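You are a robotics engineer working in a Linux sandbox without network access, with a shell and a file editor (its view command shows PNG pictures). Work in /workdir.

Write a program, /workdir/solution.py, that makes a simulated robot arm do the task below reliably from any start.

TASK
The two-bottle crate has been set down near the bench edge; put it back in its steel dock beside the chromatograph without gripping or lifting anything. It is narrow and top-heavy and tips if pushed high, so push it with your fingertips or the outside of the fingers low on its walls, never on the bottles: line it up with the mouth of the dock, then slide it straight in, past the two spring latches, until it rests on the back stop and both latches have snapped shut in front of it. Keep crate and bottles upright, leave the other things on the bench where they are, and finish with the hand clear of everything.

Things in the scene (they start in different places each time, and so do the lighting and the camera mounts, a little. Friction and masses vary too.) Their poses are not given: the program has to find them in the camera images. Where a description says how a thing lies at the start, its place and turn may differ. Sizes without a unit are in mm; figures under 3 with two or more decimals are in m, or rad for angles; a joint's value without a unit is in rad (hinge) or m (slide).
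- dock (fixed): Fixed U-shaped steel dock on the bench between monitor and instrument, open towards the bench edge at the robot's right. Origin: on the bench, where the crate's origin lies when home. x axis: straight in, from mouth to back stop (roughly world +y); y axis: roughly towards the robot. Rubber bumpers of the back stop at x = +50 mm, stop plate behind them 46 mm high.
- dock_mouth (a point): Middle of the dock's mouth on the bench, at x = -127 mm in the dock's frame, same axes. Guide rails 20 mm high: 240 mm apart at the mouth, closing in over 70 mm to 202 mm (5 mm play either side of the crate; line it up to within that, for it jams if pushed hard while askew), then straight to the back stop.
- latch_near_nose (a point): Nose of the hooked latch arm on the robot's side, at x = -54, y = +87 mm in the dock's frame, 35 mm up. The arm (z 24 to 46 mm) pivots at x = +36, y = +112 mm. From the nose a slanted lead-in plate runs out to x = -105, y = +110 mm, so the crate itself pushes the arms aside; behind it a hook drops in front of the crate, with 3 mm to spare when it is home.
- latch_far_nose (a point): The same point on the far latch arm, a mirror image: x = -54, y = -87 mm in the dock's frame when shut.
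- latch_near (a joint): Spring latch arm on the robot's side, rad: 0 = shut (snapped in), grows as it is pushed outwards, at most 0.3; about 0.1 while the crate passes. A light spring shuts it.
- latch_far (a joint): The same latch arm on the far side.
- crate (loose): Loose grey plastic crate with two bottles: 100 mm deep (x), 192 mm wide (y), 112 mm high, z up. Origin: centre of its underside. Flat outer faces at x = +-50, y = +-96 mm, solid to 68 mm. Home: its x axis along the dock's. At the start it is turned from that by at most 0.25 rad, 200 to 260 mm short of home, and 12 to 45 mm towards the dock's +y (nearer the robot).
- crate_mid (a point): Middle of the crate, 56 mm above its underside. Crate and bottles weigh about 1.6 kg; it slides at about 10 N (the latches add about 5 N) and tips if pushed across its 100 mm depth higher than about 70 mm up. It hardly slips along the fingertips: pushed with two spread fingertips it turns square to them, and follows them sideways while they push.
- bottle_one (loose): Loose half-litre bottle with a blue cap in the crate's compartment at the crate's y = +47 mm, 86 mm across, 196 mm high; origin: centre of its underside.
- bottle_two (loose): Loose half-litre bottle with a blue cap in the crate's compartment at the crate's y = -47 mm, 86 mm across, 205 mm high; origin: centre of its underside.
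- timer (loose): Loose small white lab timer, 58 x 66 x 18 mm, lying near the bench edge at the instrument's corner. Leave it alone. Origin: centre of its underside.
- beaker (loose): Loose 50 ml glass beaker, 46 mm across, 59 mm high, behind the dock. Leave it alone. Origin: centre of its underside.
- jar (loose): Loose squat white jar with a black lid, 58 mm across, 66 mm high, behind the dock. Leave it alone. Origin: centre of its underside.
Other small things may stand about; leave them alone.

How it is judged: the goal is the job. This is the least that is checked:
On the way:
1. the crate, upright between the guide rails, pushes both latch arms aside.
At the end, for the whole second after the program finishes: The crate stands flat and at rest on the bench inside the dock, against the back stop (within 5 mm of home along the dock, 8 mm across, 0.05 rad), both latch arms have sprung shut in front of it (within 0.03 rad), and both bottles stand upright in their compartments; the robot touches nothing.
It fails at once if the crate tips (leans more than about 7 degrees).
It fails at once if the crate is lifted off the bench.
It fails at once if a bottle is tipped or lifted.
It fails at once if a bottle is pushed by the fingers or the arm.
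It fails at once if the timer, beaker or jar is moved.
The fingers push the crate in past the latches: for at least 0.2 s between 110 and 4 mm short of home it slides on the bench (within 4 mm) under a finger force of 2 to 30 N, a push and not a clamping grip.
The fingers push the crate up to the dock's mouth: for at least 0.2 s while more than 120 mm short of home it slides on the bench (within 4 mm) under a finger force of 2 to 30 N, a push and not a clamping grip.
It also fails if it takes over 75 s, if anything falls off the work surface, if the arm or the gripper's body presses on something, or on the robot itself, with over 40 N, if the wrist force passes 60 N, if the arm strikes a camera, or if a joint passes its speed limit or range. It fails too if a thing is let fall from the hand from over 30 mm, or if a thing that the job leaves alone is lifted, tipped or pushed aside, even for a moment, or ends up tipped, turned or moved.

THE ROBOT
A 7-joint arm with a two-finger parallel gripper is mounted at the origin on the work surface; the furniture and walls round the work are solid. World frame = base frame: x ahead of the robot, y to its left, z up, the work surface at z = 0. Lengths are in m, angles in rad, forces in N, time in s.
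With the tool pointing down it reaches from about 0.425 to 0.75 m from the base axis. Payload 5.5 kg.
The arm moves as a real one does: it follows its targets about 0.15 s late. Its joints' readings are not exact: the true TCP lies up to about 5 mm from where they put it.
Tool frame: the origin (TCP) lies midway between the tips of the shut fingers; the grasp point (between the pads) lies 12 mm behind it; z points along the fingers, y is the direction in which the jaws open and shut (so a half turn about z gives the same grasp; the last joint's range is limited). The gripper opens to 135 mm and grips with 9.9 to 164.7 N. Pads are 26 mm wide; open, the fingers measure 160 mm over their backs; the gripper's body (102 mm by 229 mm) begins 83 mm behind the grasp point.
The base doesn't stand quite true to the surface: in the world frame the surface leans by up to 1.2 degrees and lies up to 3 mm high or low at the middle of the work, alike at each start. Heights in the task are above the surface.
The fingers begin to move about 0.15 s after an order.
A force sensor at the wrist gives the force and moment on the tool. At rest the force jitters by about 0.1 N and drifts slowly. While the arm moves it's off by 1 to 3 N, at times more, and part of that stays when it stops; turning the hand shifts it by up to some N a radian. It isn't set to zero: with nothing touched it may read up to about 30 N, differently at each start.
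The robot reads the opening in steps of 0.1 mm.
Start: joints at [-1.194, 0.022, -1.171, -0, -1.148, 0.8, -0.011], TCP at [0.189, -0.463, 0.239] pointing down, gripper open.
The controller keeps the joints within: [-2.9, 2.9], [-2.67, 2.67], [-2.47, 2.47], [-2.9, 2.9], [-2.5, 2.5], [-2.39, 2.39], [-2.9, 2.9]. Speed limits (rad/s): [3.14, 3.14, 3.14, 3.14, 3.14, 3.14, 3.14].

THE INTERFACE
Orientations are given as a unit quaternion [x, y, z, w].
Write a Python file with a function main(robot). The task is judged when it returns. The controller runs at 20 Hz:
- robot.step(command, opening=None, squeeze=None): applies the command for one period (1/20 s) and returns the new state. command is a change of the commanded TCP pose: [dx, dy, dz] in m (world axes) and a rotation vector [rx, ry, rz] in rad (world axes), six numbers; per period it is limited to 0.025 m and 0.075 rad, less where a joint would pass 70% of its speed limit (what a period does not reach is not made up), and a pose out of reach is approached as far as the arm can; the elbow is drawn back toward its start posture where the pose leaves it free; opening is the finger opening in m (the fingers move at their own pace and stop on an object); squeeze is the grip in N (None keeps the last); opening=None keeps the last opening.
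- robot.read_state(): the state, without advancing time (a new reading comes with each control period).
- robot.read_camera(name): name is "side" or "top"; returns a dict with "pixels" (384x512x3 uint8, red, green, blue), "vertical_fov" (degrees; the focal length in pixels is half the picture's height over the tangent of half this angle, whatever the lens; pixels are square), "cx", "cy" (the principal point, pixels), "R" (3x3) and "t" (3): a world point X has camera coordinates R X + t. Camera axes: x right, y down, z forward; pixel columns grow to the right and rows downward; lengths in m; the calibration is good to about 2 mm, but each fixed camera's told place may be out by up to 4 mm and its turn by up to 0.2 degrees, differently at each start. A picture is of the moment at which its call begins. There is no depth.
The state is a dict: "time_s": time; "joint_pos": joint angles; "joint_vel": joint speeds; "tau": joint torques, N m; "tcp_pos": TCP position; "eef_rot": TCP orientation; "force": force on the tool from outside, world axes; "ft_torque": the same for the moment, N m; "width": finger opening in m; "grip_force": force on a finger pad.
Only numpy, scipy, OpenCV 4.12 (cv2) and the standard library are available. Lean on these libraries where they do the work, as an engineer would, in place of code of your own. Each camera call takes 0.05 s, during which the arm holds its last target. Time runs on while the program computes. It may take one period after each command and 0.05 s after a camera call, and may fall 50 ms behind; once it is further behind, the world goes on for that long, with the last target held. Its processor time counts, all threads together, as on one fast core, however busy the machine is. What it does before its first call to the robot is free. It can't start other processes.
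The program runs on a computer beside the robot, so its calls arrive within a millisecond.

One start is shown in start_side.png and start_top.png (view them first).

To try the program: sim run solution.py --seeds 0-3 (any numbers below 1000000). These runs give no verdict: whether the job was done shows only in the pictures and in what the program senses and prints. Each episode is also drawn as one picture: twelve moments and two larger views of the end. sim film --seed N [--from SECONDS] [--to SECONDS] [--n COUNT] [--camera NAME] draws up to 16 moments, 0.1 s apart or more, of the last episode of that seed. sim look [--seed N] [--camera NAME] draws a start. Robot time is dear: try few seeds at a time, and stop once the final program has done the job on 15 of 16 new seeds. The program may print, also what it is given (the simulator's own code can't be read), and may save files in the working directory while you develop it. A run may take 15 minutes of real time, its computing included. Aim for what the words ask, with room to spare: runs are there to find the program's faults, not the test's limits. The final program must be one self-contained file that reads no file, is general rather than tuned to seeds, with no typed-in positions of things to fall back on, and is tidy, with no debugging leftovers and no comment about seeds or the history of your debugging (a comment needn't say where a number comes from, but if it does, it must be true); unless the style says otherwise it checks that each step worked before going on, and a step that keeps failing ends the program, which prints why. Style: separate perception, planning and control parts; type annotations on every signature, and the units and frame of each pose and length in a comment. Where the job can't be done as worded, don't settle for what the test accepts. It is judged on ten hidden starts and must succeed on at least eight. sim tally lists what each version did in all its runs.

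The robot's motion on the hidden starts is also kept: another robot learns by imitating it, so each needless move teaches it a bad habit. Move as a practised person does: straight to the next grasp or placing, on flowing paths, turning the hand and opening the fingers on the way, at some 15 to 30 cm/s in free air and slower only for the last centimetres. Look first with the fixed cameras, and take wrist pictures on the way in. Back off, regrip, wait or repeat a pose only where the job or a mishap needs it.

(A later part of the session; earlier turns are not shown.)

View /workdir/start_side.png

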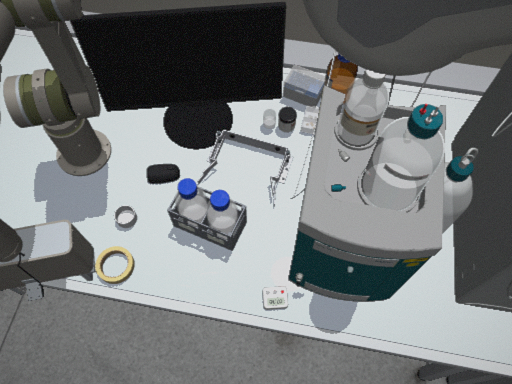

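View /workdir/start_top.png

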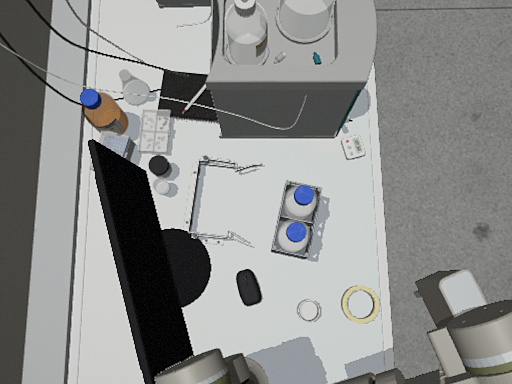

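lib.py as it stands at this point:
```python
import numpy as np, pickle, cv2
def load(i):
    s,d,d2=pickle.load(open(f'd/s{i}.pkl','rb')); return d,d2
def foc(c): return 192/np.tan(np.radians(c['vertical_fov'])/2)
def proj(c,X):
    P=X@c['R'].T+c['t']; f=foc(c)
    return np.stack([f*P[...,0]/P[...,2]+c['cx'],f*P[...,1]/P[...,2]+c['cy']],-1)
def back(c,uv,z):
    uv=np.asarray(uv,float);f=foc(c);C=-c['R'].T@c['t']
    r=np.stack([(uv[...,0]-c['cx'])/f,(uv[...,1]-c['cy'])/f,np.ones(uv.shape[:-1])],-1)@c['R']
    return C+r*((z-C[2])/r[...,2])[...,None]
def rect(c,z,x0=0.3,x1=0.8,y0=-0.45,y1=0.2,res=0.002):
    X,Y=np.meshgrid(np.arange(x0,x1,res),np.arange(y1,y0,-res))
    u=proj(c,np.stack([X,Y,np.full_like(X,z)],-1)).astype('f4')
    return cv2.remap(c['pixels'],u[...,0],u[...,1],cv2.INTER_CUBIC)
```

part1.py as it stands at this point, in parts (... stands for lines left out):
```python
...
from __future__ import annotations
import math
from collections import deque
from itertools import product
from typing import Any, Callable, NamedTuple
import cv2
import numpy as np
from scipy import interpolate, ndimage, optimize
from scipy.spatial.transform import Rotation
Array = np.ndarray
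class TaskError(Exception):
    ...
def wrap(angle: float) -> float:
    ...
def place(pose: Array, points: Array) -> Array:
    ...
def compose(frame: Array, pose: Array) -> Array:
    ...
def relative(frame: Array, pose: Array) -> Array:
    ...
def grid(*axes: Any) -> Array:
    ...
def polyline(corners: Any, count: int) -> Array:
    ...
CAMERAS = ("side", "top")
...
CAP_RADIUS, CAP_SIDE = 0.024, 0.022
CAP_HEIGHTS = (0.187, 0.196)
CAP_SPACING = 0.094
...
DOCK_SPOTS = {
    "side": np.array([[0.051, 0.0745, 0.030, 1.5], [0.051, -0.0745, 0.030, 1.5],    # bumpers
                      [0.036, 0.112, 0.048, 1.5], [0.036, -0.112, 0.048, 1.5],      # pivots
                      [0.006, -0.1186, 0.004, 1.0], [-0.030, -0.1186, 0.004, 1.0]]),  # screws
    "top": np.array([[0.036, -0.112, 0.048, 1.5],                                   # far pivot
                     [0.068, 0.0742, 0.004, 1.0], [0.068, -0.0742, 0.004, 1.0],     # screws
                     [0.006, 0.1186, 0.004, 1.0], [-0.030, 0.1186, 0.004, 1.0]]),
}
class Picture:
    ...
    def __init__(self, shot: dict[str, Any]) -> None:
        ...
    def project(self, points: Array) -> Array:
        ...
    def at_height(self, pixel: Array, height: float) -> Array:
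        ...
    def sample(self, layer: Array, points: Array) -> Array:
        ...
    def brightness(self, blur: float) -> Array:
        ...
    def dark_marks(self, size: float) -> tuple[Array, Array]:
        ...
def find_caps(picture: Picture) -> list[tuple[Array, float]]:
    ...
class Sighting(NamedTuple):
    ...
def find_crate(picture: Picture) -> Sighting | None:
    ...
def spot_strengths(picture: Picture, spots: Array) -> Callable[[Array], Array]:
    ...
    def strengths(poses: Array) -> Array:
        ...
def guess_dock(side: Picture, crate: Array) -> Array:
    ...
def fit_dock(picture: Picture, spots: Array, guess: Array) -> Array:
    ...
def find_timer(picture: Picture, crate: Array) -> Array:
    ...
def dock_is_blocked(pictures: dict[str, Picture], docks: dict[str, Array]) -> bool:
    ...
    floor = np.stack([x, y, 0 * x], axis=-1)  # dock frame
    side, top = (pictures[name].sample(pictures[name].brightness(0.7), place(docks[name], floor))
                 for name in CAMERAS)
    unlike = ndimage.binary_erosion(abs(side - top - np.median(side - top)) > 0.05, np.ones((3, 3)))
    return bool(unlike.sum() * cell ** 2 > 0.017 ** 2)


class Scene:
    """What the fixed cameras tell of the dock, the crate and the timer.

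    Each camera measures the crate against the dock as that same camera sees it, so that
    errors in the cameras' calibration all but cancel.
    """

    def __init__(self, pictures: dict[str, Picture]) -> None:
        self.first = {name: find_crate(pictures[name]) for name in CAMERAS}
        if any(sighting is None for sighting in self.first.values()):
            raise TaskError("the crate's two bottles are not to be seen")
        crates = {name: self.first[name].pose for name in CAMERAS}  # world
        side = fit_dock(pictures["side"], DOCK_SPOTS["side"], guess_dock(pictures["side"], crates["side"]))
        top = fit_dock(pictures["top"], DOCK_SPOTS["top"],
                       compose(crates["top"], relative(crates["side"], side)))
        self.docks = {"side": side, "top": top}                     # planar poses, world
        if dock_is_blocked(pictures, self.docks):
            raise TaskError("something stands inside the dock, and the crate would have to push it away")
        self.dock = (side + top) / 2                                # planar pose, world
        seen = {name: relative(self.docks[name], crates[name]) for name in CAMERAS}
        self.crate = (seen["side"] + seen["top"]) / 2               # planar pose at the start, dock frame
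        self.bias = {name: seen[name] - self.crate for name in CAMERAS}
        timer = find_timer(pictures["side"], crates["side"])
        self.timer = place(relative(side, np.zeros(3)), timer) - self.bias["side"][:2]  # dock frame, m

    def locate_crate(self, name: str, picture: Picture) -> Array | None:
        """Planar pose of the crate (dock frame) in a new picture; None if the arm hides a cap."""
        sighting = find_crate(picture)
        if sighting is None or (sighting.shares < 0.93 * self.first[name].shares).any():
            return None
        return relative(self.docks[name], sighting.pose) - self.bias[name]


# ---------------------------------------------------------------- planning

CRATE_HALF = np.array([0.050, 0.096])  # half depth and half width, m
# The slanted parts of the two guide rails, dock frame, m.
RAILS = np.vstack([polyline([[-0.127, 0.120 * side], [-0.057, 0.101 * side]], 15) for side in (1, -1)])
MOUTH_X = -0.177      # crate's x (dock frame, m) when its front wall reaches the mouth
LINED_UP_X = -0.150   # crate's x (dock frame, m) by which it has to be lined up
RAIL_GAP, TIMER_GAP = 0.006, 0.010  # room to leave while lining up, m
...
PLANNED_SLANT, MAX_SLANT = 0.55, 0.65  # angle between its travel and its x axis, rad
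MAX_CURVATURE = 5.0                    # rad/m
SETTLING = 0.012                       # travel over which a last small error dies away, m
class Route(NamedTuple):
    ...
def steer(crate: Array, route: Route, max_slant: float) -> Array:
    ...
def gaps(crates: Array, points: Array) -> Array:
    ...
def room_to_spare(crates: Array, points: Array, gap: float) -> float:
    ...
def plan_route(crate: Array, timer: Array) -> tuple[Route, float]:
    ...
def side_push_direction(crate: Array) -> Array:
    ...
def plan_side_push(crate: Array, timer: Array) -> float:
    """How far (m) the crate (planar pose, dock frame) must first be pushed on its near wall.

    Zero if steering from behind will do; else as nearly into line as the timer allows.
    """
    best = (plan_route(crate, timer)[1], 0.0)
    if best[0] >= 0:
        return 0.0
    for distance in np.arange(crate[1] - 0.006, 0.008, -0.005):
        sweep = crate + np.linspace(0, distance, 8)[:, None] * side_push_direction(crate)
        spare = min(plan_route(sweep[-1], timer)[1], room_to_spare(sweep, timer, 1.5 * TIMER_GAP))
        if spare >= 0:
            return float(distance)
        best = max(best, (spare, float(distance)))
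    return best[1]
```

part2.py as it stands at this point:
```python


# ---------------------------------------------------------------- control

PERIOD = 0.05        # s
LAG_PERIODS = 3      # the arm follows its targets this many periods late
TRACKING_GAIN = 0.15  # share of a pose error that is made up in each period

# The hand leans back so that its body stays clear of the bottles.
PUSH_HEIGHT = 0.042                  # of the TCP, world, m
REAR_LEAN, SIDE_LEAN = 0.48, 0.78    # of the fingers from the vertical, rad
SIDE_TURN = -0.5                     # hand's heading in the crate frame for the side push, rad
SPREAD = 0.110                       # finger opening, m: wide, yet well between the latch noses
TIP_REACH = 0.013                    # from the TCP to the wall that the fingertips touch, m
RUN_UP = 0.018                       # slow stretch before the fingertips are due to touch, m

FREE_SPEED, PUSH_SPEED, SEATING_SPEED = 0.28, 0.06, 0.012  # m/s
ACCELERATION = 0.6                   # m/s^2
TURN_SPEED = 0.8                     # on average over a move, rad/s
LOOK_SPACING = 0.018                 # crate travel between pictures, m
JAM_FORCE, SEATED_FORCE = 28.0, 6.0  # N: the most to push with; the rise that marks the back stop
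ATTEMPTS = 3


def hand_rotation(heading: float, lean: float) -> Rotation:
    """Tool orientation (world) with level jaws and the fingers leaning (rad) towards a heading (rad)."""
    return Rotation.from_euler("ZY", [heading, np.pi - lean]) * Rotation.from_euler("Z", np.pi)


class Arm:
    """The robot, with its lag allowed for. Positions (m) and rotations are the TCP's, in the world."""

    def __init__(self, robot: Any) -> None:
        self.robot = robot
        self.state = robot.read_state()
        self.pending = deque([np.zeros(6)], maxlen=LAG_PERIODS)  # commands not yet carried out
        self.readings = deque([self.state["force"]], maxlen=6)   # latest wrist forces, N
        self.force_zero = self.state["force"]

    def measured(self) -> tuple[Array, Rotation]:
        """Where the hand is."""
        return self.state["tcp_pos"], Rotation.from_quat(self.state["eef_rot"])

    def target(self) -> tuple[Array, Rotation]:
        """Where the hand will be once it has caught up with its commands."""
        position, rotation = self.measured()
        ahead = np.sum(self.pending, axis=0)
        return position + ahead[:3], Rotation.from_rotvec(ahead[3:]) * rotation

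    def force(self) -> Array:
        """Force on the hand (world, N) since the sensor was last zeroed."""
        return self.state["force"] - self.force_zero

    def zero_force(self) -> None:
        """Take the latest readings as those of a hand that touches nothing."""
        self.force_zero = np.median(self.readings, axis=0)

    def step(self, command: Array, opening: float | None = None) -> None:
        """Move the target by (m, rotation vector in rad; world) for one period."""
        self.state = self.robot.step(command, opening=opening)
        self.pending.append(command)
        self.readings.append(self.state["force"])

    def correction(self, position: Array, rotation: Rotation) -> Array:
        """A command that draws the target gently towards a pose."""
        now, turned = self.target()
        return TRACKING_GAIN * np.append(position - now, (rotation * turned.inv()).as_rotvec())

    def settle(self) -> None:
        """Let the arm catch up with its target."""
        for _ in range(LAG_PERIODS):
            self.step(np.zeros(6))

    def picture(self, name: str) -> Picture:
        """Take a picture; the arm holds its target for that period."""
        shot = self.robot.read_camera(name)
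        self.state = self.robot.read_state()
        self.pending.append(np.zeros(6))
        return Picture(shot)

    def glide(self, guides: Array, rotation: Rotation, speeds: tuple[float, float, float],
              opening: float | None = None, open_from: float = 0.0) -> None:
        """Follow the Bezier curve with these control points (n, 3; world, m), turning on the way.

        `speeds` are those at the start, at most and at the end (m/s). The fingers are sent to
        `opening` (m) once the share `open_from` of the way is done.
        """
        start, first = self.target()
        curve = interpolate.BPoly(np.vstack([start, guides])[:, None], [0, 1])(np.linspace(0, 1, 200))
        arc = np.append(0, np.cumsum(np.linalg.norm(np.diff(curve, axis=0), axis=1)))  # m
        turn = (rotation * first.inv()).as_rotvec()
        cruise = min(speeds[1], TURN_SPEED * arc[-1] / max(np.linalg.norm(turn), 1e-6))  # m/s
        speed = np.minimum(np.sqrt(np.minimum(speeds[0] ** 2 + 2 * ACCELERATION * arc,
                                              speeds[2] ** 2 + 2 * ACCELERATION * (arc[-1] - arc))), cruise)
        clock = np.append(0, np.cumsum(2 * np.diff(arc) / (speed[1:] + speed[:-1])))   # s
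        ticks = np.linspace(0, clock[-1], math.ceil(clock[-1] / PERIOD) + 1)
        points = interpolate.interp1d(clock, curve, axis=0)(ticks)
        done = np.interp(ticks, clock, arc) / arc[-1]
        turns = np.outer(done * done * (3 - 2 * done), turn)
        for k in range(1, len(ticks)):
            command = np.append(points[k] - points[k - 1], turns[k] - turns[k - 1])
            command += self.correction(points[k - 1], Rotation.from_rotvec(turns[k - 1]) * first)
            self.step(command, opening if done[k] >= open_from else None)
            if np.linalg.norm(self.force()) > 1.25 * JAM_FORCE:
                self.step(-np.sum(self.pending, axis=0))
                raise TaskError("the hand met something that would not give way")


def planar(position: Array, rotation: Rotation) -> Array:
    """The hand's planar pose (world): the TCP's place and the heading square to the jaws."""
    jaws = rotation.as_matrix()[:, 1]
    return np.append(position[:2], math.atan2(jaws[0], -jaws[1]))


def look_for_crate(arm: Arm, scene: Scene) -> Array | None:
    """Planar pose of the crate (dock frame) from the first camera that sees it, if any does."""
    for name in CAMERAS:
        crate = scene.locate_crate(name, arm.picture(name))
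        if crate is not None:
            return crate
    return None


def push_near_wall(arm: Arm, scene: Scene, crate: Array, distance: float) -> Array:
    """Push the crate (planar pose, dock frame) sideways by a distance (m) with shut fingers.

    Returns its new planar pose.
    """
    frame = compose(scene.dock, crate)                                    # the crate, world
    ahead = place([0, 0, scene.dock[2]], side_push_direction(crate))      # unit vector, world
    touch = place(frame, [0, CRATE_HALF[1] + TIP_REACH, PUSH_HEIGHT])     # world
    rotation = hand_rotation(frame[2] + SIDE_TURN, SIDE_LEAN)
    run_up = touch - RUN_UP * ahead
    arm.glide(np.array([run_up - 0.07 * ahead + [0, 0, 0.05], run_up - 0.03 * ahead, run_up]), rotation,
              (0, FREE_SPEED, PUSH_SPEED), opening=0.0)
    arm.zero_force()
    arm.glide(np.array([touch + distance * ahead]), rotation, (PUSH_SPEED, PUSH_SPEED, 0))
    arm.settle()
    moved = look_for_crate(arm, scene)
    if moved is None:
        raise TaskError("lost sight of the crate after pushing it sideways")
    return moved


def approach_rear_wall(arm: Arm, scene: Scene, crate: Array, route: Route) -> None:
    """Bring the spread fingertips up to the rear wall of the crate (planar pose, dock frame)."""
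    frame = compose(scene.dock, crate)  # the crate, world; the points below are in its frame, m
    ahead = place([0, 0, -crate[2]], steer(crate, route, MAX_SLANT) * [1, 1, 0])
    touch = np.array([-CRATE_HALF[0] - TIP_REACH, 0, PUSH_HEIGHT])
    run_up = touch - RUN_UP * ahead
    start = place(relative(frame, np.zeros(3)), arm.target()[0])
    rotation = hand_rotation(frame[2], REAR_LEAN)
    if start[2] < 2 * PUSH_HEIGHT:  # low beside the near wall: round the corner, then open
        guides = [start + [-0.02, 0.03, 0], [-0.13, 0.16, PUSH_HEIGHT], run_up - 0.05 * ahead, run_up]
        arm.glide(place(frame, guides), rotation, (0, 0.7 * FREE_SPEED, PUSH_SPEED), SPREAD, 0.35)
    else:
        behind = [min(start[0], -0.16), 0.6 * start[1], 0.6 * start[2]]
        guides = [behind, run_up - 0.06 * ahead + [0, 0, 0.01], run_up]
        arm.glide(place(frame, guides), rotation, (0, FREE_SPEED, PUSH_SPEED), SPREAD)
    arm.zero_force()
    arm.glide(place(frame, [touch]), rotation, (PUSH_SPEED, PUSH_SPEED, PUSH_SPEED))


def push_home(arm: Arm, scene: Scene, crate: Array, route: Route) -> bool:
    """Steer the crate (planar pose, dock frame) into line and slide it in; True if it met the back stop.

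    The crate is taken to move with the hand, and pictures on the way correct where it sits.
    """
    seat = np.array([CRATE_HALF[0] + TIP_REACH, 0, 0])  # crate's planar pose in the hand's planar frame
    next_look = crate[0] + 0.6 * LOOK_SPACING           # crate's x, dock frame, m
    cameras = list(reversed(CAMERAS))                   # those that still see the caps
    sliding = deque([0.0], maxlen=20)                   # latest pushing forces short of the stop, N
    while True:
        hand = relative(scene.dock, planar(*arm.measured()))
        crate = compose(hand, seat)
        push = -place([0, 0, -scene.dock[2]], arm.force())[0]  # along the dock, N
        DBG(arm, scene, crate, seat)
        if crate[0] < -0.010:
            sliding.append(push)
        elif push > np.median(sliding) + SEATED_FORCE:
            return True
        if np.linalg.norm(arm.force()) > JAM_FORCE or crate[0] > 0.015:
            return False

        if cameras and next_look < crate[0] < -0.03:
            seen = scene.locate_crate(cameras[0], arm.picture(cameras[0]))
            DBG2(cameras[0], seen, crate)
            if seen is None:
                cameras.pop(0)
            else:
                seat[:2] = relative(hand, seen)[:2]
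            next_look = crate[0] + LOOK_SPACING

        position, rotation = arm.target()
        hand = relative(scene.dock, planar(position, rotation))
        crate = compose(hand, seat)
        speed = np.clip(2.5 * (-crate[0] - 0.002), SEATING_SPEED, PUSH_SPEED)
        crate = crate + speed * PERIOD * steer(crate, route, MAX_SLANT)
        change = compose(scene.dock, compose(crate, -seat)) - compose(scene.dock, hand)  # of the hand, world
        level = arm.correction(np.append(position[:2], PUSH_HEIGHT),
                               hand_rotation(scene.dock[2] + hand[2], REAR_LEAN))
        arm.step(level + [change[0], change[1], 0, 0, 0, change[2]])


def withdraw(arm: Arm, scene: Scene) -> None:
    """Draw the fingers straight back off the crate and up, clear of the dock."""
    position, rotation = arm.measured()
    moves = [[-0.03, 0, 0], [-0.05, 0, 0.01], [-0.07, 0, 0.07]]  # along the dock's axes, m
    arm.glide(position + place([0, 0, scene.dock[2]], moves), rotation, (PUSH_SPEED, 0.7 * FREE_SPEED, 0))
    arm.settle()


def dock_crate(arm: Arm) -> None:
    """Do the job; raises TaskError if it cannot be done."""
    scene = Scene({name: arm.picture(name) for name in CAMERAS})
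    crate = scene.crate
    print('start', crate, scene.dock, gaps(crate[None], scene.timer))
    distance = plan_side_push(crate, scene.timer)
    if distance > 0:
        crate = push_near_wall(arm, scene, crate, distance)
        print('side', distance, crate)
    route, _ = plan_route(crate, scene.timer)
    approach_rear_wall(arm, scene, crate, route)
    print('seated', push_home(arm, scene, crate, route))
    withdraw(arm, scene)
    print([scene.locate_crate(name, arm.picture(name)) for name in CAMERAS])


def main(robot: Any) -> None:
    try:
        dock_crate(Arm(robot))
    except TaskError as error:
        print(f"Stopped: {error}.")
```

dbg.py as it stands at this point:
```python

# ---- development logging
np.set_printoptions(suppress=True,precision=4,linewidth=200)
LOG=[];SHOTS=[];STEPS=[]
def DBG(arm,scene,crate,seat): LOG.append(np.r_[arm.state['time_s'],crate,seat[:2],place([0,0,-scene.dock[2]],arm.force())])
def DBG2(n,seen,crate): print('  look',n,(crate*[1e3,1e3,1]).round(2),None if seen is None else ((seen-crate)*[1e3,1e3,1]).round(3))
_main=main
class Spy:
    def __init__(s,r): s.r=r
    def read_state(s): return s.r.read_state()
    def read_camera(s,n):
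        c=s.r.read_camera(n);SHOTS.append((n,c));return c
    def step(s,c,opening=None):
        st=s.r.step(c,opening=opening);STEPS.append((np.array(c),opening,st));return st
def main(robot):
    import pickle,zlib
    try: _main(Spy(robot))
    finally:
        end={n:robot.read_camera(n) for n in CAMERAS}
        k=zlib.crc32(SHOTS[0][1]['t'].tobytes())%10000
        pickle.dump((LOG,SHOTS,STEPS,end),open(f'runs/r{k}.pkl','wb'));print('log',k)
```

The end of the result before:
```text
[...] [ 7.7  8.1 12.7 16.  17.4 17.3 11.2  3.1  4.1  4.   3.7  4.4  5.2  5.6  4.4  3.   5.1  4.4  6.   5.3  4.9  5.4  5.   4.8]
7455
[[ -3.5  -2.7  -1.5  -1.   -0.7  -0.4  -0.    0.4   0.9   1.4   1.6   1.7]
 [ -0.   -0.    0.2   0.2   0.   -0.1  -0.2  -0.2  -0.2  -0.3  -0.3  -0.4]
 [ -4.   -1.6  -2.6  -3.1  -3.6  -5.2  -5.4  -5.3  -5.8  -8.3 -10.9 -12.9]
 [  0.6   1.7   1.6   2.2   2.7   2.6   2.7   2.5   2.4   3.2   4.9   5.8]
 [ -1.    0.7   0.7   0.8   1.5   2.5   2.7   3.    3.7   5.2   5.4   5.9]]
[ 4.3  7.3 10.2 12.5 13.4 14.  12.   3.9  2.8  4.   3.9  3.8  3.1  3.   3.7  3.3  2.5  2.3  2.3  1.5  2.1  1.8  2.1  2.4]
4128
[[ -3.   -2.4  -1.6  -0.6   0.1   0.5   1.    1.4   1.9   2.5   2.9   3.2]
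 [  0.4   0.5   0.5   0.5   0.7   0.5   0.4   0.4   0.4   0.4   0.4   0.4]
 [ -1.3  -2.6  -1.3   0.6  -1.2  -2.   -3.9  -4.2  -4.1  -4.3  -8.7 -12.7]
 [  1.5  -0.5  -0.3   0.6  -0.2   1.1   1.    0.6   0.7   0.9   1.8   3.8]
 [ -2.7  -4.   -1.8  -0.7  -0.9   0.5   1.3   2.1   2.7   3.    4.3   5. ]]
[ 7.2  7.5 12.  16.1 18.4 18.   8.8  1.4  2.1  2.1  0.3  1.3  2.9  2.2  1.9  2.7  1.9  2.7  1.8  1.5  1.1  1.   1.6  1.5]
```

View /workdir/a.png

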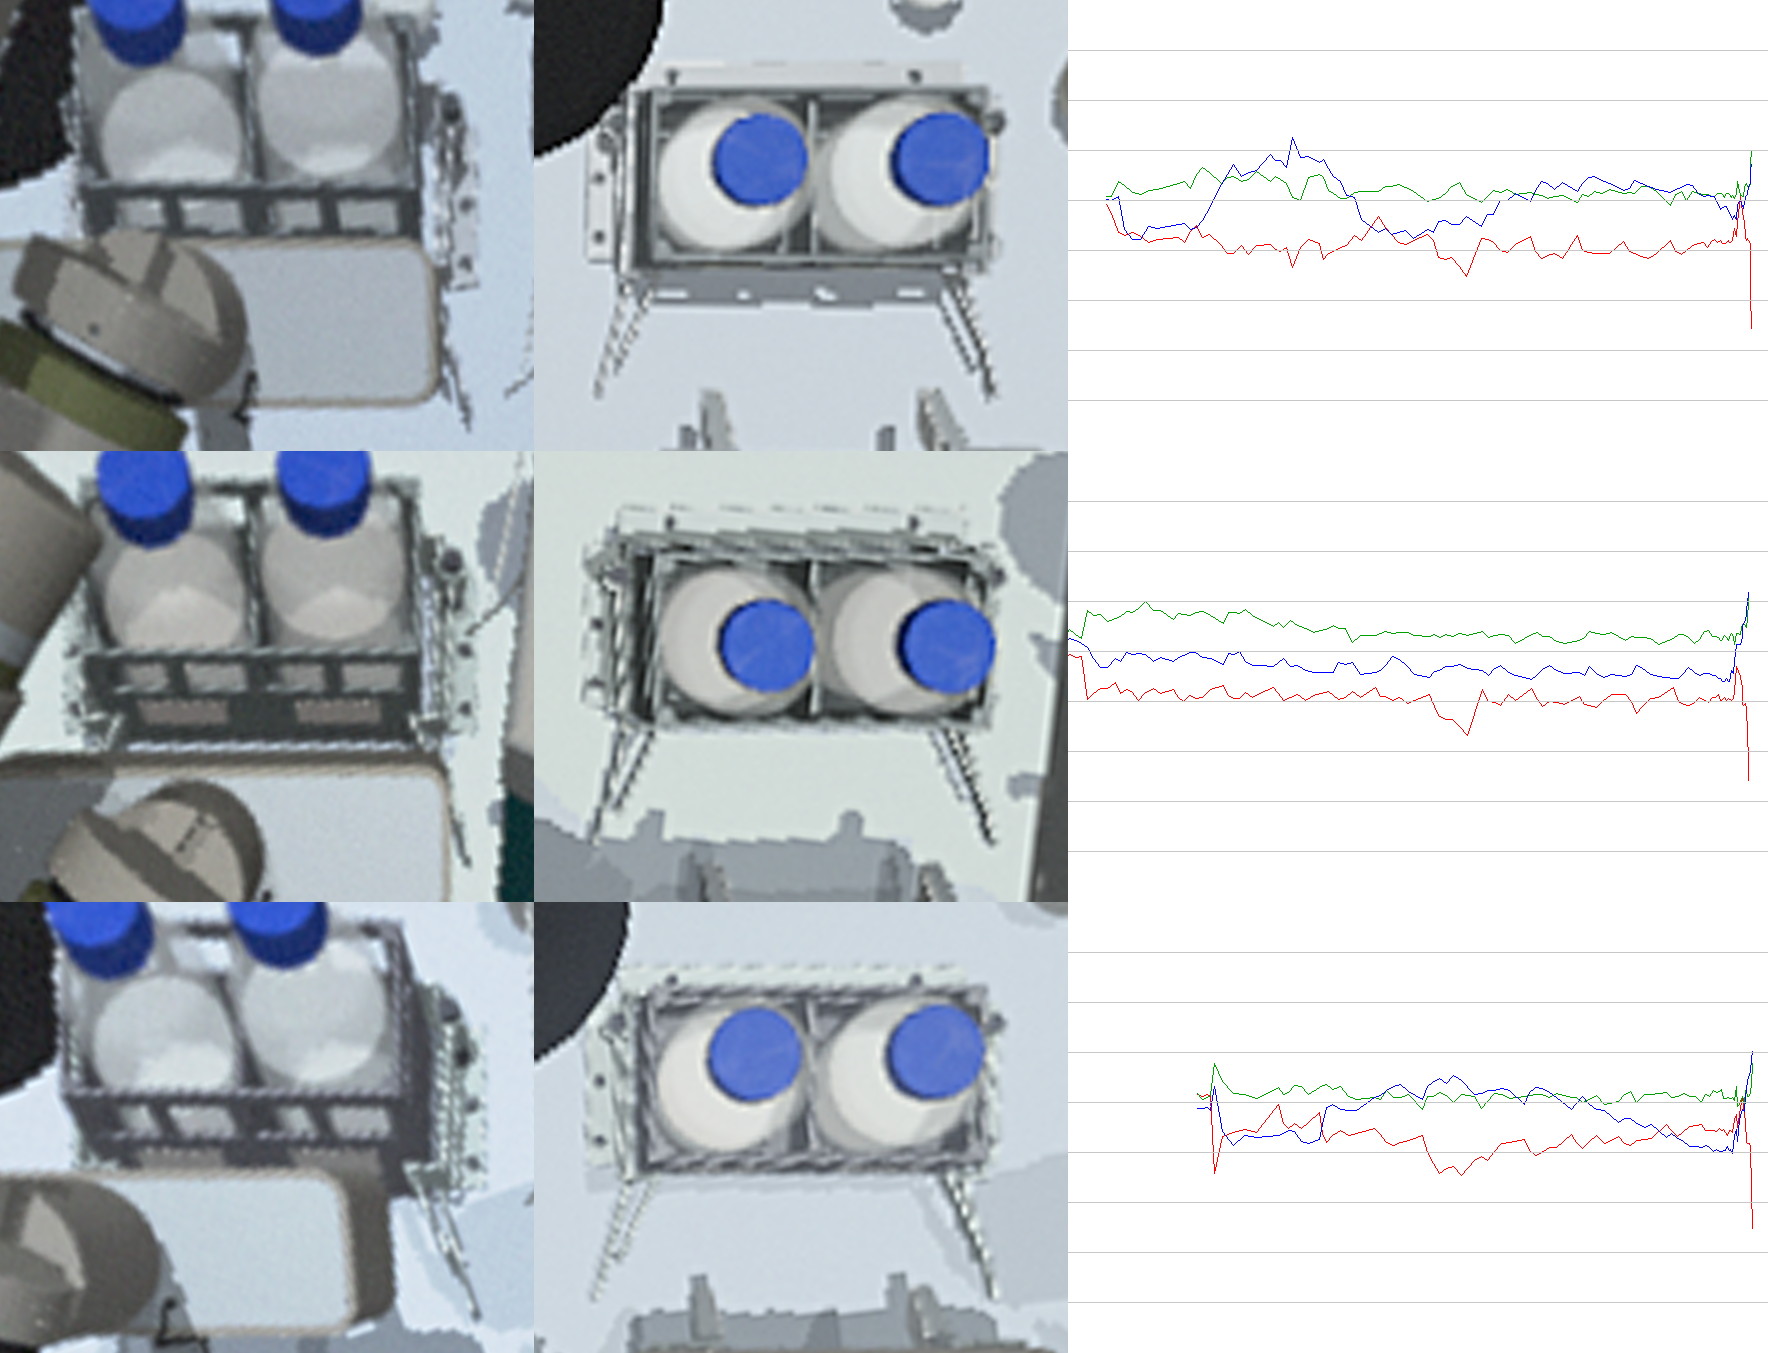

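```bash
cd /workdir; python3 - <<'E'
s=open('part1.py').read()
s=s.replace('''class Scene:
''','''def latch_lines(picture: Picture, dock: Array) -> Array:
    """How well each latch's lead-in plate (near, far) shows where it lies when shut.

    `dock` is the dock's planar pose (world) in this picture. Only the stretch of the plate that
    overhangs its guide rail is used.
    """
    lines = picture.dark_marks(1.0)[1]
    plates = [np.linspace([-0.066, 0.0935 * side, 0.035], [-0.084, 0.1015 * side, 0.035], 10)
              for side in (1, -1)]  # dock frame, m
    return picture.sample(lines, place(dock, plates)).mean(axis=1)


class Scene:
''')
s=s.replace('''        timer = find_timer(''','''        self.shut_latches = latch_lines(pictures["top"], top)
        timer = find_timer(''')
s=s.replace('''- self.bias[name]


''','''- self.bias[name]

    def latches_shut(self, top: Picture) -> bool:
        """Whether both latches lie as they did at the start, in a new picture from the top camera."""
        return bool((latch_lines(top, self.docks["top"]) > 0.4 * self.shut_latches).all())


''',1)
s=s.replace('''    if best[0] >= 0:
        return 0.0
''','''    if best[0] >= 0 or crate[0] > LINED_UP_X - 0.010:  # any further in, the rail is in the way
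        return 0.0
''')
open('part1.py','w').write(s)

s=open('part2.py').read()
s=s.replace("0.28, 0.06, 0.012","0.28, 0.07, 0.015").replace("LOOK_SPACING = 0.018                 # crate travel between pictures, m\n","LOOK_SPACING = 0.022                 # crate travel between pictures, m\nLAST_LOOK_X = -0.110                 # crate's x (dock frame, m) from which it just slides straight in\n")
s=s.replace("JAM_FORCE, SEATED_FORCE = 28.0, 6.0  # N: the most to push with; the rise that marks the back stop\n","SLIDING_FORCE, JAM_FORCE = 10.0, 25.0  # usual push and the most to push with, N\nSEATED_RISE = 6.0                    # rise in the push that marks the back stop, N\n")
s=s.replace("SEATED_FORCE","SEATED_RISE").replace("deque([0.0], maxlen=20)                   ","deque([SLIDING_FORCE], maxlen=20)         ")
s=s.replace("REAR_LEAN, SIDE_LEAN =","PUSH_DESCENT = 0.02                  # m per m pushed, so that fingertip friction holds the crate down\nREAR_LEAN, SIDE_LEAN =")
s=s.replace("        DBG(arm, scene, crate, seat)\n","").replace("            DBG2(cameras[0], seen, crate)\n","")
s=s.replace("next_look < crate[0] < -0.03:","next_look < crate[0] < LAST_LOOK_X:")
s=s.replace('''                cameras.pop(0)
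            else:''','''                cameras.pop(0)
            elif seen[0] < MOUTH_X and plan_route(seen, scene.timer)[1] < -RAIL_GAP:
                return False  # it has slipped too far off its route to get in
            else:''')
s=s.replace("    next_look = crate[0] + 0.6 * LOOK_SPACING           # crate's x, dock frame, m\n","    start_x = crate[0]                                  # dock frame, m\n    next_look = start_x + 0.6 * LOOK_SPACING\n")
s=s.replace('''        level = arm.correction(np.append(position[:2], PUSH_HEIGHT),
                               hand_rotation(scene.dock[2] + hand[2], REAR_LEAN))''','''        height = PUSH_HEIGHT - PUSH_DESCENT * (crate[0] - start_x)
        level = arm.correction(np.append(position[:2], height), hand_rotation(scene.dock[2] + hand[2], REAR_LEAN))''')
s=s.replace('''    arm.glide(np.array([run_up - 0.07 * ahead + [0, 0, 0.05], run_up - 0.03 * ahead, run_up]), rotation,
              (0, FREE_SPEED, PUSH_SPEED), opening=0.0)
''','''    start = place(relative(frame, np.zeros(3)), arm.target()[0])          # crate frame
    beside = place(frame, [start[0], max(start[1], 0.26), 0.11 + 0.5 * (start[2] - 0.11)])
    guides = [beside, run_up - 0.07 * ahead + [0, 0, 0.05], run_up - 0.03 * ahead, run_up]
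    arm.glide(np.array(guides), rotation, (0, FREE_SPEED, PUSH_SPEED), opening=0.0)
''')
a=s.index("def dock_crate");b=s.index("def main")
s=s[:a]+'''def is_home(crate: Array) -> bool:
    """Whether a planar pose of the crate (dock frame) lies against the back stop, between the rails."""
    return bool(-0.003 < crate[0] < 0.008 and abs(crate[1]) < 0.007 and abs(crate[2]) < 0.04)


def dock_crate(arm: Arm) -> None:
    """Do the job; raises TaskError if it cannot be done."""
    scene = Scene({name: arm.picture(name) for name in CAMERAS})
    crate = scene.crate  # planar pose, dock frame
    for _ in range(ATTEMPTS):
        distance = plan_side_push(crate, scene.timer)
        if distance > 0:
            crate = push_near_wall(arm, scene, crate, distance)
        route, _ = plan_route(crate, scene.timer)
        approach_rear_wall(arm, scene, crate, route)
        seated = push_home(arm, scene, crate, route)
        withdraw(arm, scene)
        crate = look_for_crate(arm, scene)
        if not (seated and is_home(crate)):
            fault = f"the crate stopped {-1000 * crate[0]:.0f} mm short of home"
        elif not scene.latches_shut(arm.picture("top")):
            fault = "a latch has not shut"
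        else:
            return
        print(f"Not docked yet: {fault}.")
    raise TaskError(f"{fault}, after {ATTEMPTS} attempts")


'''+s[b:]
s=s.replace('''        dock_crate(Arm(robot))
''','''        dock_crate(Arm(robot))
        print("The crate is on the back stop and both latches are shut.")
''')
s=s.replace('''def look_for_crate(arm: Arm, scene: Scene) -> Array | None:
    """Planar pose of the crate (dock frame) from the first camera that sees it, if any does."""''','''def look_for_crate(arm: Arm, scene: Scene) -> Array:
    """Planar pose of the crate (dock frame) from the first camera that sees it."""''')
s=s.replace('''            return crate
    return None
''','''            return crate
    raise TaskError("neither camera sees both bottles any more")
''')
s=s.replace('''    moved = look_for_crate(arm, scene)
    if moved is None:
        raise TaskError("lost sight of the crate after pushing it sideways")
    return moved
''','''    return look_for_crate(arm, scene)
''')
open('part2.py','w').write(s)
E
cat > dbg.py <<'E'

# ---- development logging
np.set_printoptions(suppress=True,precision=4,linewidth=200)
LOG=[];SHOTS=[];STEPS=[];LOOKS=[]
_loc=Scene.locate_crate
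def loc(s,n,p):
    r=_loc(s,n,p);LOOKS.append(n[0]+(':-' if r is None else ':%.0f,%.1f,%.3f'%(r[0]*1e3,r[1]*1e3,r[2])));return r
Scene.locate_crate=loc
_ls=Scene.latches_shut
def ls(s,p): print('latch',latch_lines(p,s.docks['top']),s.shut_latches);return _ls(s,p)
Scene.latches_shut=ls
_ps=plan_side_push
def plan_side_push(c,t):
    d=_ps(c,t);print('plan',c,'side',round(d,3),np.array([*plan_route(c,t)[0],plan_route(c,t)[1]]),'timer',gaps(c[None],t));return d
_main=main
class Spy:
    def __init__(s,r): s.r=r
    def read_state(s): return s.r.read_state()
    def read_camera(s,n):
        c=s.r.read_camera(n);SHOTS.append((n,c));return c
    def step(s,c,opening=None):
        st=s.r.step(c,opening=opening);STEPS.append((np.array(c),opening,st));return st
def main(robot):
    import pickle,zlib
    try: _main(Spy(robot))
    finally:
        end={n:robot.read_camera(n) for n in CAMERAS}
        k=zlib.crc32(SHOTS[0][1]['t'].tobytes())%10000
        print(' '.join(LOOKS))
        pickle.dump((LOG,SHOTS,STEPS,end),open(f'runs/r{k}.pkl','wb'));print('log',k)
E
cat > inj.py <<'E'

_ph=push_home;N=[0]
def push_home(arm,scene,crate,route):
    global MAX_SLANT
    N[0]+=1
    if N[0]==1:
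        MAX_SLANT=0.0;r=_ph(arm,scene,crate,route);MAX_SLANT=.65;return r
    if N[0]==2:
        f=arm.force
        arm.force=lambda: f()+(100 if compose(relative(scene.dock,planar(*arm.measured())),np.array([.063,0,0]))[0]>-.017 else 0)
        r=_ph(arm,scene,crate,route);arm.force=f;return r
    return _ph(arm,scene,crate,route)
_lf=look_for_crate
def look_for_crate(arm,scene):
    scene.latches_shut(arm.picture('top'));return _lf(arm,scene)
E
cat part1.py part2.py dbg.py > dev.py; cat dev.py inj.py > dev_inj.py
cat >> off.py <<'E'
print('retry side push from behind')
for th in(-.2,0,.2):
    sc=Sc();sc.dock=np.array([.545,0,np.pi/2]);c=np.array([-.19,.035,th]);rb=Fake();fr=M.compose(sc.dock,c)
    rb.c=[(M.place(fr,[-.133,0,.11]),M.hand_rotation(fr[2],.48))]*4;rb.w=.11;rb.o=[.11]*4;arm=M.Arm(rb);M.look_for_crate=lambda *a:c
    M.push_near_wall(arm,sc,c,.03);print(clear(rb.tr[:-20],fr))
E
cat part1.py part2.py > solution.py; python3 off.py solution | grep -E "side|^\[ "
cat > t4.py <<'E'
from solution import *
import pickle,glob
from lib import load
np.set_printoptions(suppress=True,precision=3,linewidth=200)
for f in glob.glob('runs/*.pkl'):
    _,SH,_,end=pickle.load(open(f,'rb'));sc=Scene({n:Picture(c) for n,c in SH[:2]});print(f,latch_lines(Picture(end['top']),sc.docks['top']),sc.shut_latches)
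for i in range(17):
    d=load(i)[0];sc=Scene({n:Picture(d[n]) for n in d});p=Picture(d['top'])
    print(i,np.array([[latch_lines(p,compose(sc.docks['top'],np.array([0,s*o,0])))[k] for o in(.002,0,-.002,-.004,-.007,-.011)] for k,s in((0,1),(1,-1))]).ravel())
E
python3 t4.py
```

```text
[-0.1, -0.15, -0.2, 0.045, -0.25] 4.85 [ 0.014  0.026  0.042  0.037 -0.702] [ 0.004  0.02   0.017 -0.702] 0.06 side 0.039 [ 0.052  0.059  0.059  0.049 -0.624] [ 0.     0.004  0.02   0.017 -0.483]
[-0.1, -0.15, -0.2, 0.045, 0.25] 4.4 [ 0.015  0.024  0.042  0.034 -0.789] [ 0.004  0.02   0.017 -0.789] 0.058 side 0.039 [ 0.054  0.06   0.049  0.034 -0.624] [ 0.     0.004  0.02   0.017 -0.647]
[-0.1, 0.15, -0.2, 0.045, -0.25] 4.6 [ 0.014  0.026  0.042  0.037 -0.81 ] [ 0.004  0.02   0.017 -0.81 ] 0.059 side 0.039 [ 0.056  0.062  0.056  0.047 -0.624] [ 0.     0.004  0.02   0.017 -0.617]
[-0.1, 0.15, -0.2, 0.045, 0.25] 4.25 [ 0.015  0.024  0.042  0.034 -0.884] [ 0.004  0.02   0.017 -0.884] 0.058 side 0.039 [ 0.057  0.064  0.045  0.029 -0.732] [ 0.     0.004  0.02   0.017 -0.772]
[0.11, -0.15, -0.2, 0.045, -0.25] 5.15 [ 0.014  0.026  0.042  0.037 -0.548] [ 0.004  0.02   0.017 -0.548] 0.054 side 0.039 [ 0.049  0.057  0.062  0.059 -0.624] [ 0.     0.004  0.02   0.017 -0.3  ]
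[0.11, -0.15, -0.2, 0.045, 0.25] 4.75 [ 0.015  0.024  0.042  0.034 -0.651] [ 0.004  0.02   0.017 -0.651] 0.049 side 0.039 [ 0.053  0.06   0.055  0.048 -0.624] [ 0.     0.004  0.02   0.017 -0.469]
[0.11, 0.15, -0.2, 0.045, -0.25] 4.9 [ 0.014  0.026  0.042  0.037 -0.672] [ 0.004  0.02   0.017 -0.672] 0.052 side 0.039 [ 0.052  0.06   0.061  0.057 -0.624] [ 0.     0.004  0.02   0.017 -0.446]
[0.11, 0.15, -0.2, 0.045, 0.25] 4.7 [ 0.015  0.024  0.042  0.034 -0.762] [ 0.004  0.02   0.017 -0.762] 0.042 side 0.039 [ 0.058  0.064  0.05   0.042 -0.624] [ 0.     0.004  0.02   0.017 -0.612]
retry side push from behind
[ 0.047  0.053  0.048  0.044 -0.705]
[ 0.047  0.053  0.048  0.044 -0.752]
[ 0.047  0.053  0.044  0.036 -0.793]
runs/r9775.pkl [0.061 0.129] [0.06  0.135]
runs/r7455.pkl [0.142 0.097] [0.146 0.1  ]
runs/r4128.pkl [0.03  0.061] [0.032 0.062]
0 [0.032 0.06  0.066 0.044 0.016 0.005 0.08  0.135 0.128 0.061 0.007 0.067]
1 [0.034 0.081 0.089 0.048 0.005 0.002 0.077 0.085 0.092 0.07  0.016 0.045]
2 [0.059 0.048 0.029 0.029 0.076 0.056 0.066 0.124 0.162 0.132 0.05  0.045]
3 [0.097 0.149 0.121 0.05  0.004 0.002 0.044 0.086 0.157 0.18  0.088 0.01 ]
4 [0.031 0.061 0.056 0.024 0.001 0.001 0.067 0.137 0.181 0.132 0.022 0.012]
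5 [0.106 0.166 0.135 0.057 0.006 0.002 0.063 0.134 0.215 0.196 0.058 0.005]
6 [0.046 0.07  0.052 0.018 0.001 0.001 0.054 0.114 0.167 0.147 0.032 0.002]
7 [0.099 0.147 0.107 0.04  0.003 0.002 0.04  0.123 0.22  0.217 0.065 0.001]
8 [0.093 0.162 0.142 0.065 0.008 0.003 0.044 0.111 0.17  0.159 0.055 0.008]
9 [0.036 0.074 0.073 0.037 0.005 0.002 0.055 0.16  0.264 0.245 0.068 0.002]
10 [0.083 0.103 0.069 0.025 0.003 0.001 0.032 0.062 0.117 0.137 0.059 0.004]
11 [0.018 0.057 0.085 0.062 0.011 0.002 0.082 0.156 0.168 0.104 0.013 0.013]
12 [0.107 0.122 0.08  0.029 0.003 0.001 0.028 0.092 0.183 0.204 0.08  0.003]
13 [0.019 0.032 0.026 0.01  0.001 0.    0.023 0.062 0.133 0.151 0.062 0.002]
14 [0.013 0.037 0.065 0.073 0.037 0.006 0.047 0.1   0.137 0.105 0.017 0.001]
15 [0.043 0.07  0.056 0.019 0.    0.001 0.044 0.1   0.164 0.163 0.06  0.005]
16 [0.076 0.146 0.133 0.063 0.007 0.002 0.065 0.1   0.127 0.103 0.024 0.018]
```

```bash
cd /workdir; sed -i 's/0.0935 \* side/0.0925 * side/; s/0.1015 \* side/0.1005 * side/; s/> 0.4 \* self.shut_latches/> 0.5 * self.shut_latches/' part1.py; cat part1.py part2.py dbg.py > dev.py; cat dev.py inj.py > dev_inj.py; sim run dev_inj.py --seeds 12
```

```text
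seed 12: ran (4.78 s, 0.08 s of it while the program computed)
  peaks (forces smoothed over 0.04 s; joint_speed as a share of its limit): {'wrist_N': 34.03, 'joint_speed': 0.27}
  printed:
    plan [-0.218   0.026   0.0989] side 0.0 [-0.268  -0.177   0.0046] timer [0.0399]
    Stopped: the hand met something that would not give way.
    t:-202,22.7,0.070 t:-180,23.9,0.020
    log 7250
seed 12 drawn, picture: /workdir/pics/film_26_12.png
1 run
```

```bash
cd /workdir; python3 - <<'E'
s=open('part2.py').read()
s=s.replace('''            if np.linalg.norm(self.force()) > 1.25 * JAM_FORCE:
                self.step(-np.sum(self.pending, axis=0))
''','''            if np.linalg.norm(self.force()) > JAM_FORCE and self.force() @ command[:3] < 0:
                self.halt()
''')
s=s.replace('''    def settle(self)''','''    def halt(self) -> None:
        """Take back the commands that the arm has not yet carried out."""
        self.step(-np.sum(self.pending, axis=0))
        self.pending.extend([np.zeros(6)] * LAG_PERIODS)

    def settle(self)''')
s=s.replace('''    position, rotation = arm.measured()
    moves''','''    position, rotation = arm.measured()
    arm.halt()
    moves''')
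s=s.replace("[1] < -RAIL_GAP:","[1] < -0.6 * RAIL_GAP:")
s=s.replace("LOOK_SPACING = 0.022 ","LOOK_SPACING = 0.018 ").replace("0.6 * LOOK_SPACING","0.7 * LOOK_SPACING").replace("LAST_LOOK_X = -0.110","LAST_LOOK_X = -0.120")
open('part2.py','w').write(s)
E
cat part1.py part2.py dbg.py > dev.py; cat dev.py inj.py > dev_inj.py; sim run dev_inj.py --seeds 12
```

```text
seed 12: ran (16.43 s, 0.08 s of it while the program computed)
  peaks (forces smoothed over 0.04 s; joint_speed as a share of its limit): {'wrist_N': 30.48, 'joint_speed': 0.32}
  printed:
    plan [-0.218   0.026   0.0989] side 0.0 [-0.268  -0.177   0.0046] timer [0.0399]
    latch [0.1026 0.1339] [0.1067 0.1391]
    Not docked yet: the crate stopped 171 mm short of home.
    plan [-0.1711  0.0227  0.06  ] side 0.017 [-0.2211 -0.177  -0.0051] timer [0.082]
    latch [0.1044 0.1354] [0.1067 0.1391]
    latch [0.028  0.0369] [0.1067 0.1391]
    Not docked yet: the crate stopped 14 mm short of home.
    plan [-0.0139  0.0007  0.0048] side 0.0 [-0.0639 -0.177   0.    ] timer [0.2294]
    latch [0.1023 0.1318] [0.1067 0.1391]
    latch [0.1031 0.1316] [0.1067 0.1391]
    The crate is on the back stop and both latches are shut.
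    t:-202,22.7,0.070 t:-184,24.0,0.027 s:-171,22.7,0.060 s:-172,5.8,0.074 t:-156,-5.0,0.023 t:-140,-5.5,0.008 s:-14,0.7,0.005 s:-1,0.0,0.003
    log 7250
seed 12 drawn, picture: /workdir/pics/film_27_12.png
1 run
```

```bash
cd /workdir; cat part1.py part2.py > solution.py; cat > t5.py <<'E'
from solution import *
import pickle,sys
np.set_printoptions(suppress=True,precision=1,linewidth=200)
_,SH,ST,end=pickle.load(open(f'runs/r{sys.argv[1]}.pkl','rb'));sc=Scene({n:Picture(c) for n,c in SH[:2]})
print(sc.bias)
for c,o,s in ST:
    if float(sys.argv[2])<s['time_s']<float(sys.argv[3]):
        h=relative(sc.dock,planar(s['tcp_pos'],Rotation.from_quat(s['eef_rot'])))
        print(round(s['time_s'],2),h[:2]*1e3,round(h[2],3),round(s['tcp_pos'][2]*1e3,1),place([0,0,-sc.dock[2]],c[:3])*1e3,round(s['width']*1e3),place([0,0,-sc.dock[2]],s['force']-ST[0][2]['force']))
E
python3 t5.py 7250 6.3 11
```

```text
{'side': array([ 0.,  0., -0.]), 'top': array([-0., -0.,  0.])}
6.33 [-175.2  132.5] -0.441 41.3 [-0.2 -3.2 -0.1] 0 [ 1.1 -0.3 -0.4]
6.38 [-175.7  129.5] -0.44 41.2 [-0.1 -3.2 -0.1] 0 [1.6 4.  1.6]
6.43 [-176.3  126.3] -0.44 41.0 [-0.1 -3.1 -0.2] 0 [1.5 4.8 1.9]
6.48 [-176.9  122.8] -0.441 41.0 [-0.1 -2.  -0. ] 0 [1.6 3.4 2.7]
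6.53 [-177.3  119.5] -0.441 41.0 [-0.1 -0.6  0.1] 0 [1.5 3.8 1.4]
6.58 [-177.5  116.9] -0.441 41.0 [0. 0. 0.] 0 [1.2 2.8 0.9]
6.63 [-177.6  115.4] -0.441 41.1 [0. 0. 0.] 0 [1.3 2.6 0.9]
6.68 [-177.6  114.7] -0.441 41.1 [0. 0. 0.] 0 [1.8 3.5 1. ]
6.83 [-178.   114.1] -0.441 41.1 [-0.5  0.6  0. ] 0 [2.5 3.3 0.7]
6.88 [-178.2  114. ] -0.441 41.1 [-1.5  1.6 -0. ] 0 [3.1 3.1 0.5]
6.93 [-178.5  113.8] -0.441 41.1 [-2.7  2.4  0. ] 0 [3.9 2.5 0.7]
6.98 [-179.4  113.5] -0.441 41.1 [-4.1  2.9  0. ] 0 [4.9 1.2 0.7]
7.03 [-181.7  113.3] -0.442 41.1 [-5.7  3.2  0. ] 0 [ 4.1  0.3 -0.1]
7.08 [-186.1  113.1] -0.441 41.0 [-7.2  3.2  0. ] 0 [ 3.3 -1.6  1. ]
7.13 [-191.4  114.3] -0.437 41.2 [-8.6  2.9  0.1] 0 [ 1.6 -0.5  0.9]
7.18 [-196.4  118. ] -0.427 41.7 [-9.   1.9  0.1] 0 [1.7 1.8 1.6]
7.23 [-202.5  121.8] -0.413 42.0 [-9.2  0.4 -0. ] 0 [ 3.  -0.   0.4]
7.28 [-211.5  124.8] -0.398 42.0 [-9.3 -1.1 -0. ] 0 [2.  2.  0.3]
7.33 [-221.3  126.7] -0.38 41.8 [-9.  -2.6 -0. ] 0 [0.4 0.7 0.2]
7.38 [-230.9  127. ] -0.358 41.6 [-8.2 -4.1  0. ] 0 [0.9 0.6 1.3]
7.43 [-240.   125.9] -0.332 41.6 [-7.3 -5.6  0.1] 0 [-1.1  0.1  1.6]
7.48 [-248.5  123.2] -0.302 41.5 [-6.3 -6.9  0.1] 0 [1.5 0.5 1. ]
7.53 [-256.3  119. ] -0.271 41.5 [-5.  -7.9  0.1] 5 [ 0.3 -0.2  0.5]
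7.58 [-263.2  113.4] -0.238 41.4 [-3.7 -8.7  0.1] 13 [-0.2  0.2  2.2]
7.63 [-269.   106.7] -0.204 41.4 [-2.4 -9.2  0.1] 22 [0.2 0.8 2. ]
7.68 [-273.5   98.9] -0.17 41.4 [-1.1 -9.5  0.1] 32 [-0.2  0.3  0.1]
7.73 [-276.7   90.4] -0.136 41.4 [ 0.1 -9.6  0.1] 42 [ 0.2 -0.3  1.3]
7.78 [-278.7   81.4] -0.103 41.4 [ 1.2 -9.5  0.1] 52 [ 0.2 -0.8  1. ]
7.83 [-279.5   72.1] -0.072 41.4 [ 2.3 -9.3  0.1] 62 [ 0.4 -0.4  0.3]
7.88 [-279.1   62.7] -0.042 41.5 [ 3.3 -9.   0.1] 72 [ 0.5 -0.8 -0. ]
7.93 [-277.6   53.4] -0.015 41.5 [ 4.4 -8.4  0.1] 83 [ 0.6 -0.8  1.2]
7.98 [-275.    44.3] 0.008 41.6 [ 4.8 -6.9  0. ] 93 [0.5 0.  0.3]
8.03 [-271.4   35.7] 0.029 41.6 [ 4.7 -5.1  0. ] 103 [-0.1 -0.8 -0.8]
8.08 [-267.2   28.2] 0.047 41.7 [ 4.2 -3.5  0. ] 107 [ 1.3  0.2 -0.5]
8.13 [-262.7   21.9] 0.059 41.8 [ 3.4 -2.3  0. ] 109 [ 0.5 -0.1 -0.1]
8.18 [-258.2   17.5] 0.066 41.8 [ 2.6 -1.6  0. ] 110 [ 0.9 -1.6  0.5]
8.23 [-254.4   14.6] 0.071 41.5 [ 2.6 -1.7  0. ] 110 [ 1.9 -1.5  0.1]
8.28 [-251.4   12.3] 0.074 41.3 [ 2.7 -1.8  0.1] 110 [ 0.  -0.3  0.2]
8.33 [-248.5   10.7] 0.076 40.9 [ 2.7 -1.8  0.1] 110 [ 0.  -0.1 -0.4]
8.38 [-245.     9.9] 0.078 40.7 [ 2.6 -1.8  0.1] 110 [-0.1 -0.6 -0.2]
8.43 [-241.5    9.2] 0.079 41.1 [ 2.5 -1.9  0.2] 110 [ 0.4 -0.2  0.4]
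8.48 [-238.5    8.3] 0.08 41.6 [ 2.9 -0.8  0.1] 110 [-4.   4.3  0.6]
8.53 [-237.2    6.6] 0.075 41.5 [ 2.9 -0.9 -0. ] 110 [-1.3  1.9  0.5]
8.58 [-236.7    5. ] 0.065 41.2 [ 3.1 -0.8  0. ] 110 [-4.   2.3  1.3]
8.63 [-235.5    4.4] 0.053 41.1 [ 3.3 -0.7  0.1] 110 [-4.1  3.1  2.1]
8.68 [-232.8    3.8] 0.043 41.3 [ 3.4 -0.6  0.1] 110 [-2.6  3.6 -0.1]
8.73 [-229.3    2.8] 0.035 41.4 [ 3.4 -0.5  0. ] 110 [-3.6  2.4 -1.5]
8.78 [-225.4    1.5] 0.027 41.6 [ 3.4 -0.3 -0. ] 110 [-3.   1.7 -2. ]
8.83 [-221.2    0.4] 0.021 41.8 [ 3.5 -0.  -0. ] 110 [-2.3  0.4 -2.4]
8.93 [-213.5   -1. ] 0.013 42.4 [ 3.   1.9 -0.1] 110 [-2.3  0.3 -1.9]
8.98 [-210.8   -1. ] 0.011 42.5 [ 3.2  1.6 -0.1] 110 [-2.4 -0.9 -2.5]
9.03 [-208.3   -0.4] 0.008 42.5 [ 3.3  1.2 -0.2] 110 [-3.4 -1.6 -1.7]
9.08 [-205.5    0.6] 0.006 42.5 [ 3.4  0.7 -0.1] 110 [-3.  -2.  -1.7]
9.18 [-199.3    2.8] 0.004 42.6 [ 3.4  0.8 -0.2] 110 [-2.5 -0.9 -2.2]
9.23 [-196.9    3.5] 0.003 42.5 [ 3.5  0.6 -0.2] 110 [-3.2 -0.5 -1.1]
9.28 [-194.4    4. ] 0.002 42.4 [ 3.5  0.5 -0.2] 110 [-3.4 -0.4  0.1]
9.33 [-191.5    4.5] 0.001 42.4 [ 3.5  0.2 -0.2] 110 [-4.3 -0.6  1.3]
9.38 [-188.4    4.9] 0.001 42.3 [ 3.5  0.2 -0.2] 110 [-4.9 -0.4  1.4]
9.43 [-185.2    5.2] 0.0 42.3 [ 3.5  0.2 -0.2] 110 [-5.3  0.3  3. ]
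9.48 [-181.9    5.5] 0.0 42.2 [ 3.5  0.2 -0.2] 110 [-5.5 -0.9  4.7]
9.53 [-178.6    5.7] -0.0 42.2 [ 3.5  0.1 -0.2] 110 [-6.9 -0.3  4.7]
9.58 [-175.3    5.8] -0.0 42.1 [ 3.5  0.1 -0.2] 110 [-7.5 -0.9  6.1]
9.63 [-172.     5.9] -0.001 42.1 [ 3.5  0.1 -0.2] 110 [-8.5 -0.4  7.8]
9.68 [-168.7    5.9] -0.001 42.0 [ 3.5  0.1 -0.2] 110 [-6.1 -1.1  5. ]
9.73 [-164.8    6.1] -0.0 41.9 [ 3.5  0.1 -0.2] 110 [-5.6 -1.1  6.3]
9.78 [-161.     6.3] 0.0 41.7 [ 3.5  0.  -0.2] 110 [-5.3 -1.2  5.9]
9.83 [-157.4    6.3] 0.0 41.6 [ 3.5  0.  -0.2] 110 [-5.  -0.5  6.6]
9.88 [-153.9    6.4] 0.0 41.4 [ 3.5  0.  -0.1] 110 [-5.8  0.1  6.8]
9.93 [-150.4    6.4] 0.0 41.2 [ 3.5  0.  -0.1] 110 [-5.6 -0.1  7. ]
9.98 [-146.9    6.5] 0.0 41.1 [ 3.5  0.  -0.1] 110 [-5.5 -0.2  6.9]
10.03 [-143.4    6.5] 0.0 40.9 [ 3.5  0.  -0.1] 110 [-6.1 -0.6  6.8]
10.08 [-139.9    6.5] 0.0 40.8 [ 3.5 -0.  -0.1] 110 [-5.7 -0.5  6.4]
10.13 [-136.4    6.5] 0.0 40.7 [ 3.5 -0.  -0.1] 110 [-5.6 -0.5  6.2]
10.18 [-132.9    6.5] 0.0 40.6 [ 3.5 -0.  -0.1] 110 [-5.6 -0.5  6.9]
10.23 [-129.4    6.5] 0.0 40.5 [ 3.5 -0.  -0.1] 110 [-6.  -0.8  5.9]
10.28 [-125.9    6.5] 0.0 40.4 [ 3.5 -0.  -0.1] 110 [-5.6 -0.5  5.6]
10.33 [-122.4    6.5] 0.0 40.3 [ 3.5 -0.  -0.1] 110 [-5.7 -1.2  6.4]
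10.38 [-118.9    6.5] 0.0 40.2 [ 3.5 -0.  -0.1] 110 [-5.5 -0.2  6.7]
10.43 [-115.4    6.5] 0.0 40.1 [ 3.5 -0.  -0.1] 110 [-5.3 -0.4  6.5]
10.48 [-111.9    6.5] 0.0 40.0 [ 3.5 -0.  -0.1] 110 [-5.4 -0.4  7.1]
10.53 [-108.4    6.5] 0.0 39.9 [ 3.5 -0.  -0.1] 110 [-5.4  0.1  6.8]
10.58 [-104.9    6.5] 0.0 39.8 [ 3.5 -0.  -0.1] 110 [-5.7 -0.5  6.1]
10.63 [-101.4    6.5] 0.0 39.7 [ 3.4 -0.  -0.1] 110 [-5.9  0.1  6.4]
10.68 [-97.9   6.5] 0.0 39.7 [ 3.  -0.  -0.1] 110 [-5.6 -0.5  7.1]
10.73 [-94.5   6.5] 0.0 39.6 [ 2.6 -0.  -0.1] 110 [-5.8  0.3  6.6]
10.78 [-91.4   6.5] 0.0 39.5 [ 2.3 -0.  -0.1] 110 [-5.6 -0.5  6.3]
10.83 [-88.5   6.5] 0.0 39.4 [ 2.  -0.  -0.1] 110 [-4.9 -1.2  6.5]
10.88 [-85.9   6.5] 0.0 39.4 [ 1.8 -0.  -0.1] 110 [-4.9  0.2  6.4]
10.93 [-83.7   6.5] 0.0 39.3 [ 1.6 -0.  -0.1] 110 [-4.9 -0.1  6.2]
10.98 [-81.7   6.5] 0.0 39.2 [ 1.4 -0.  -0.1] 110 [-5.1 -0.9  7.4]
```

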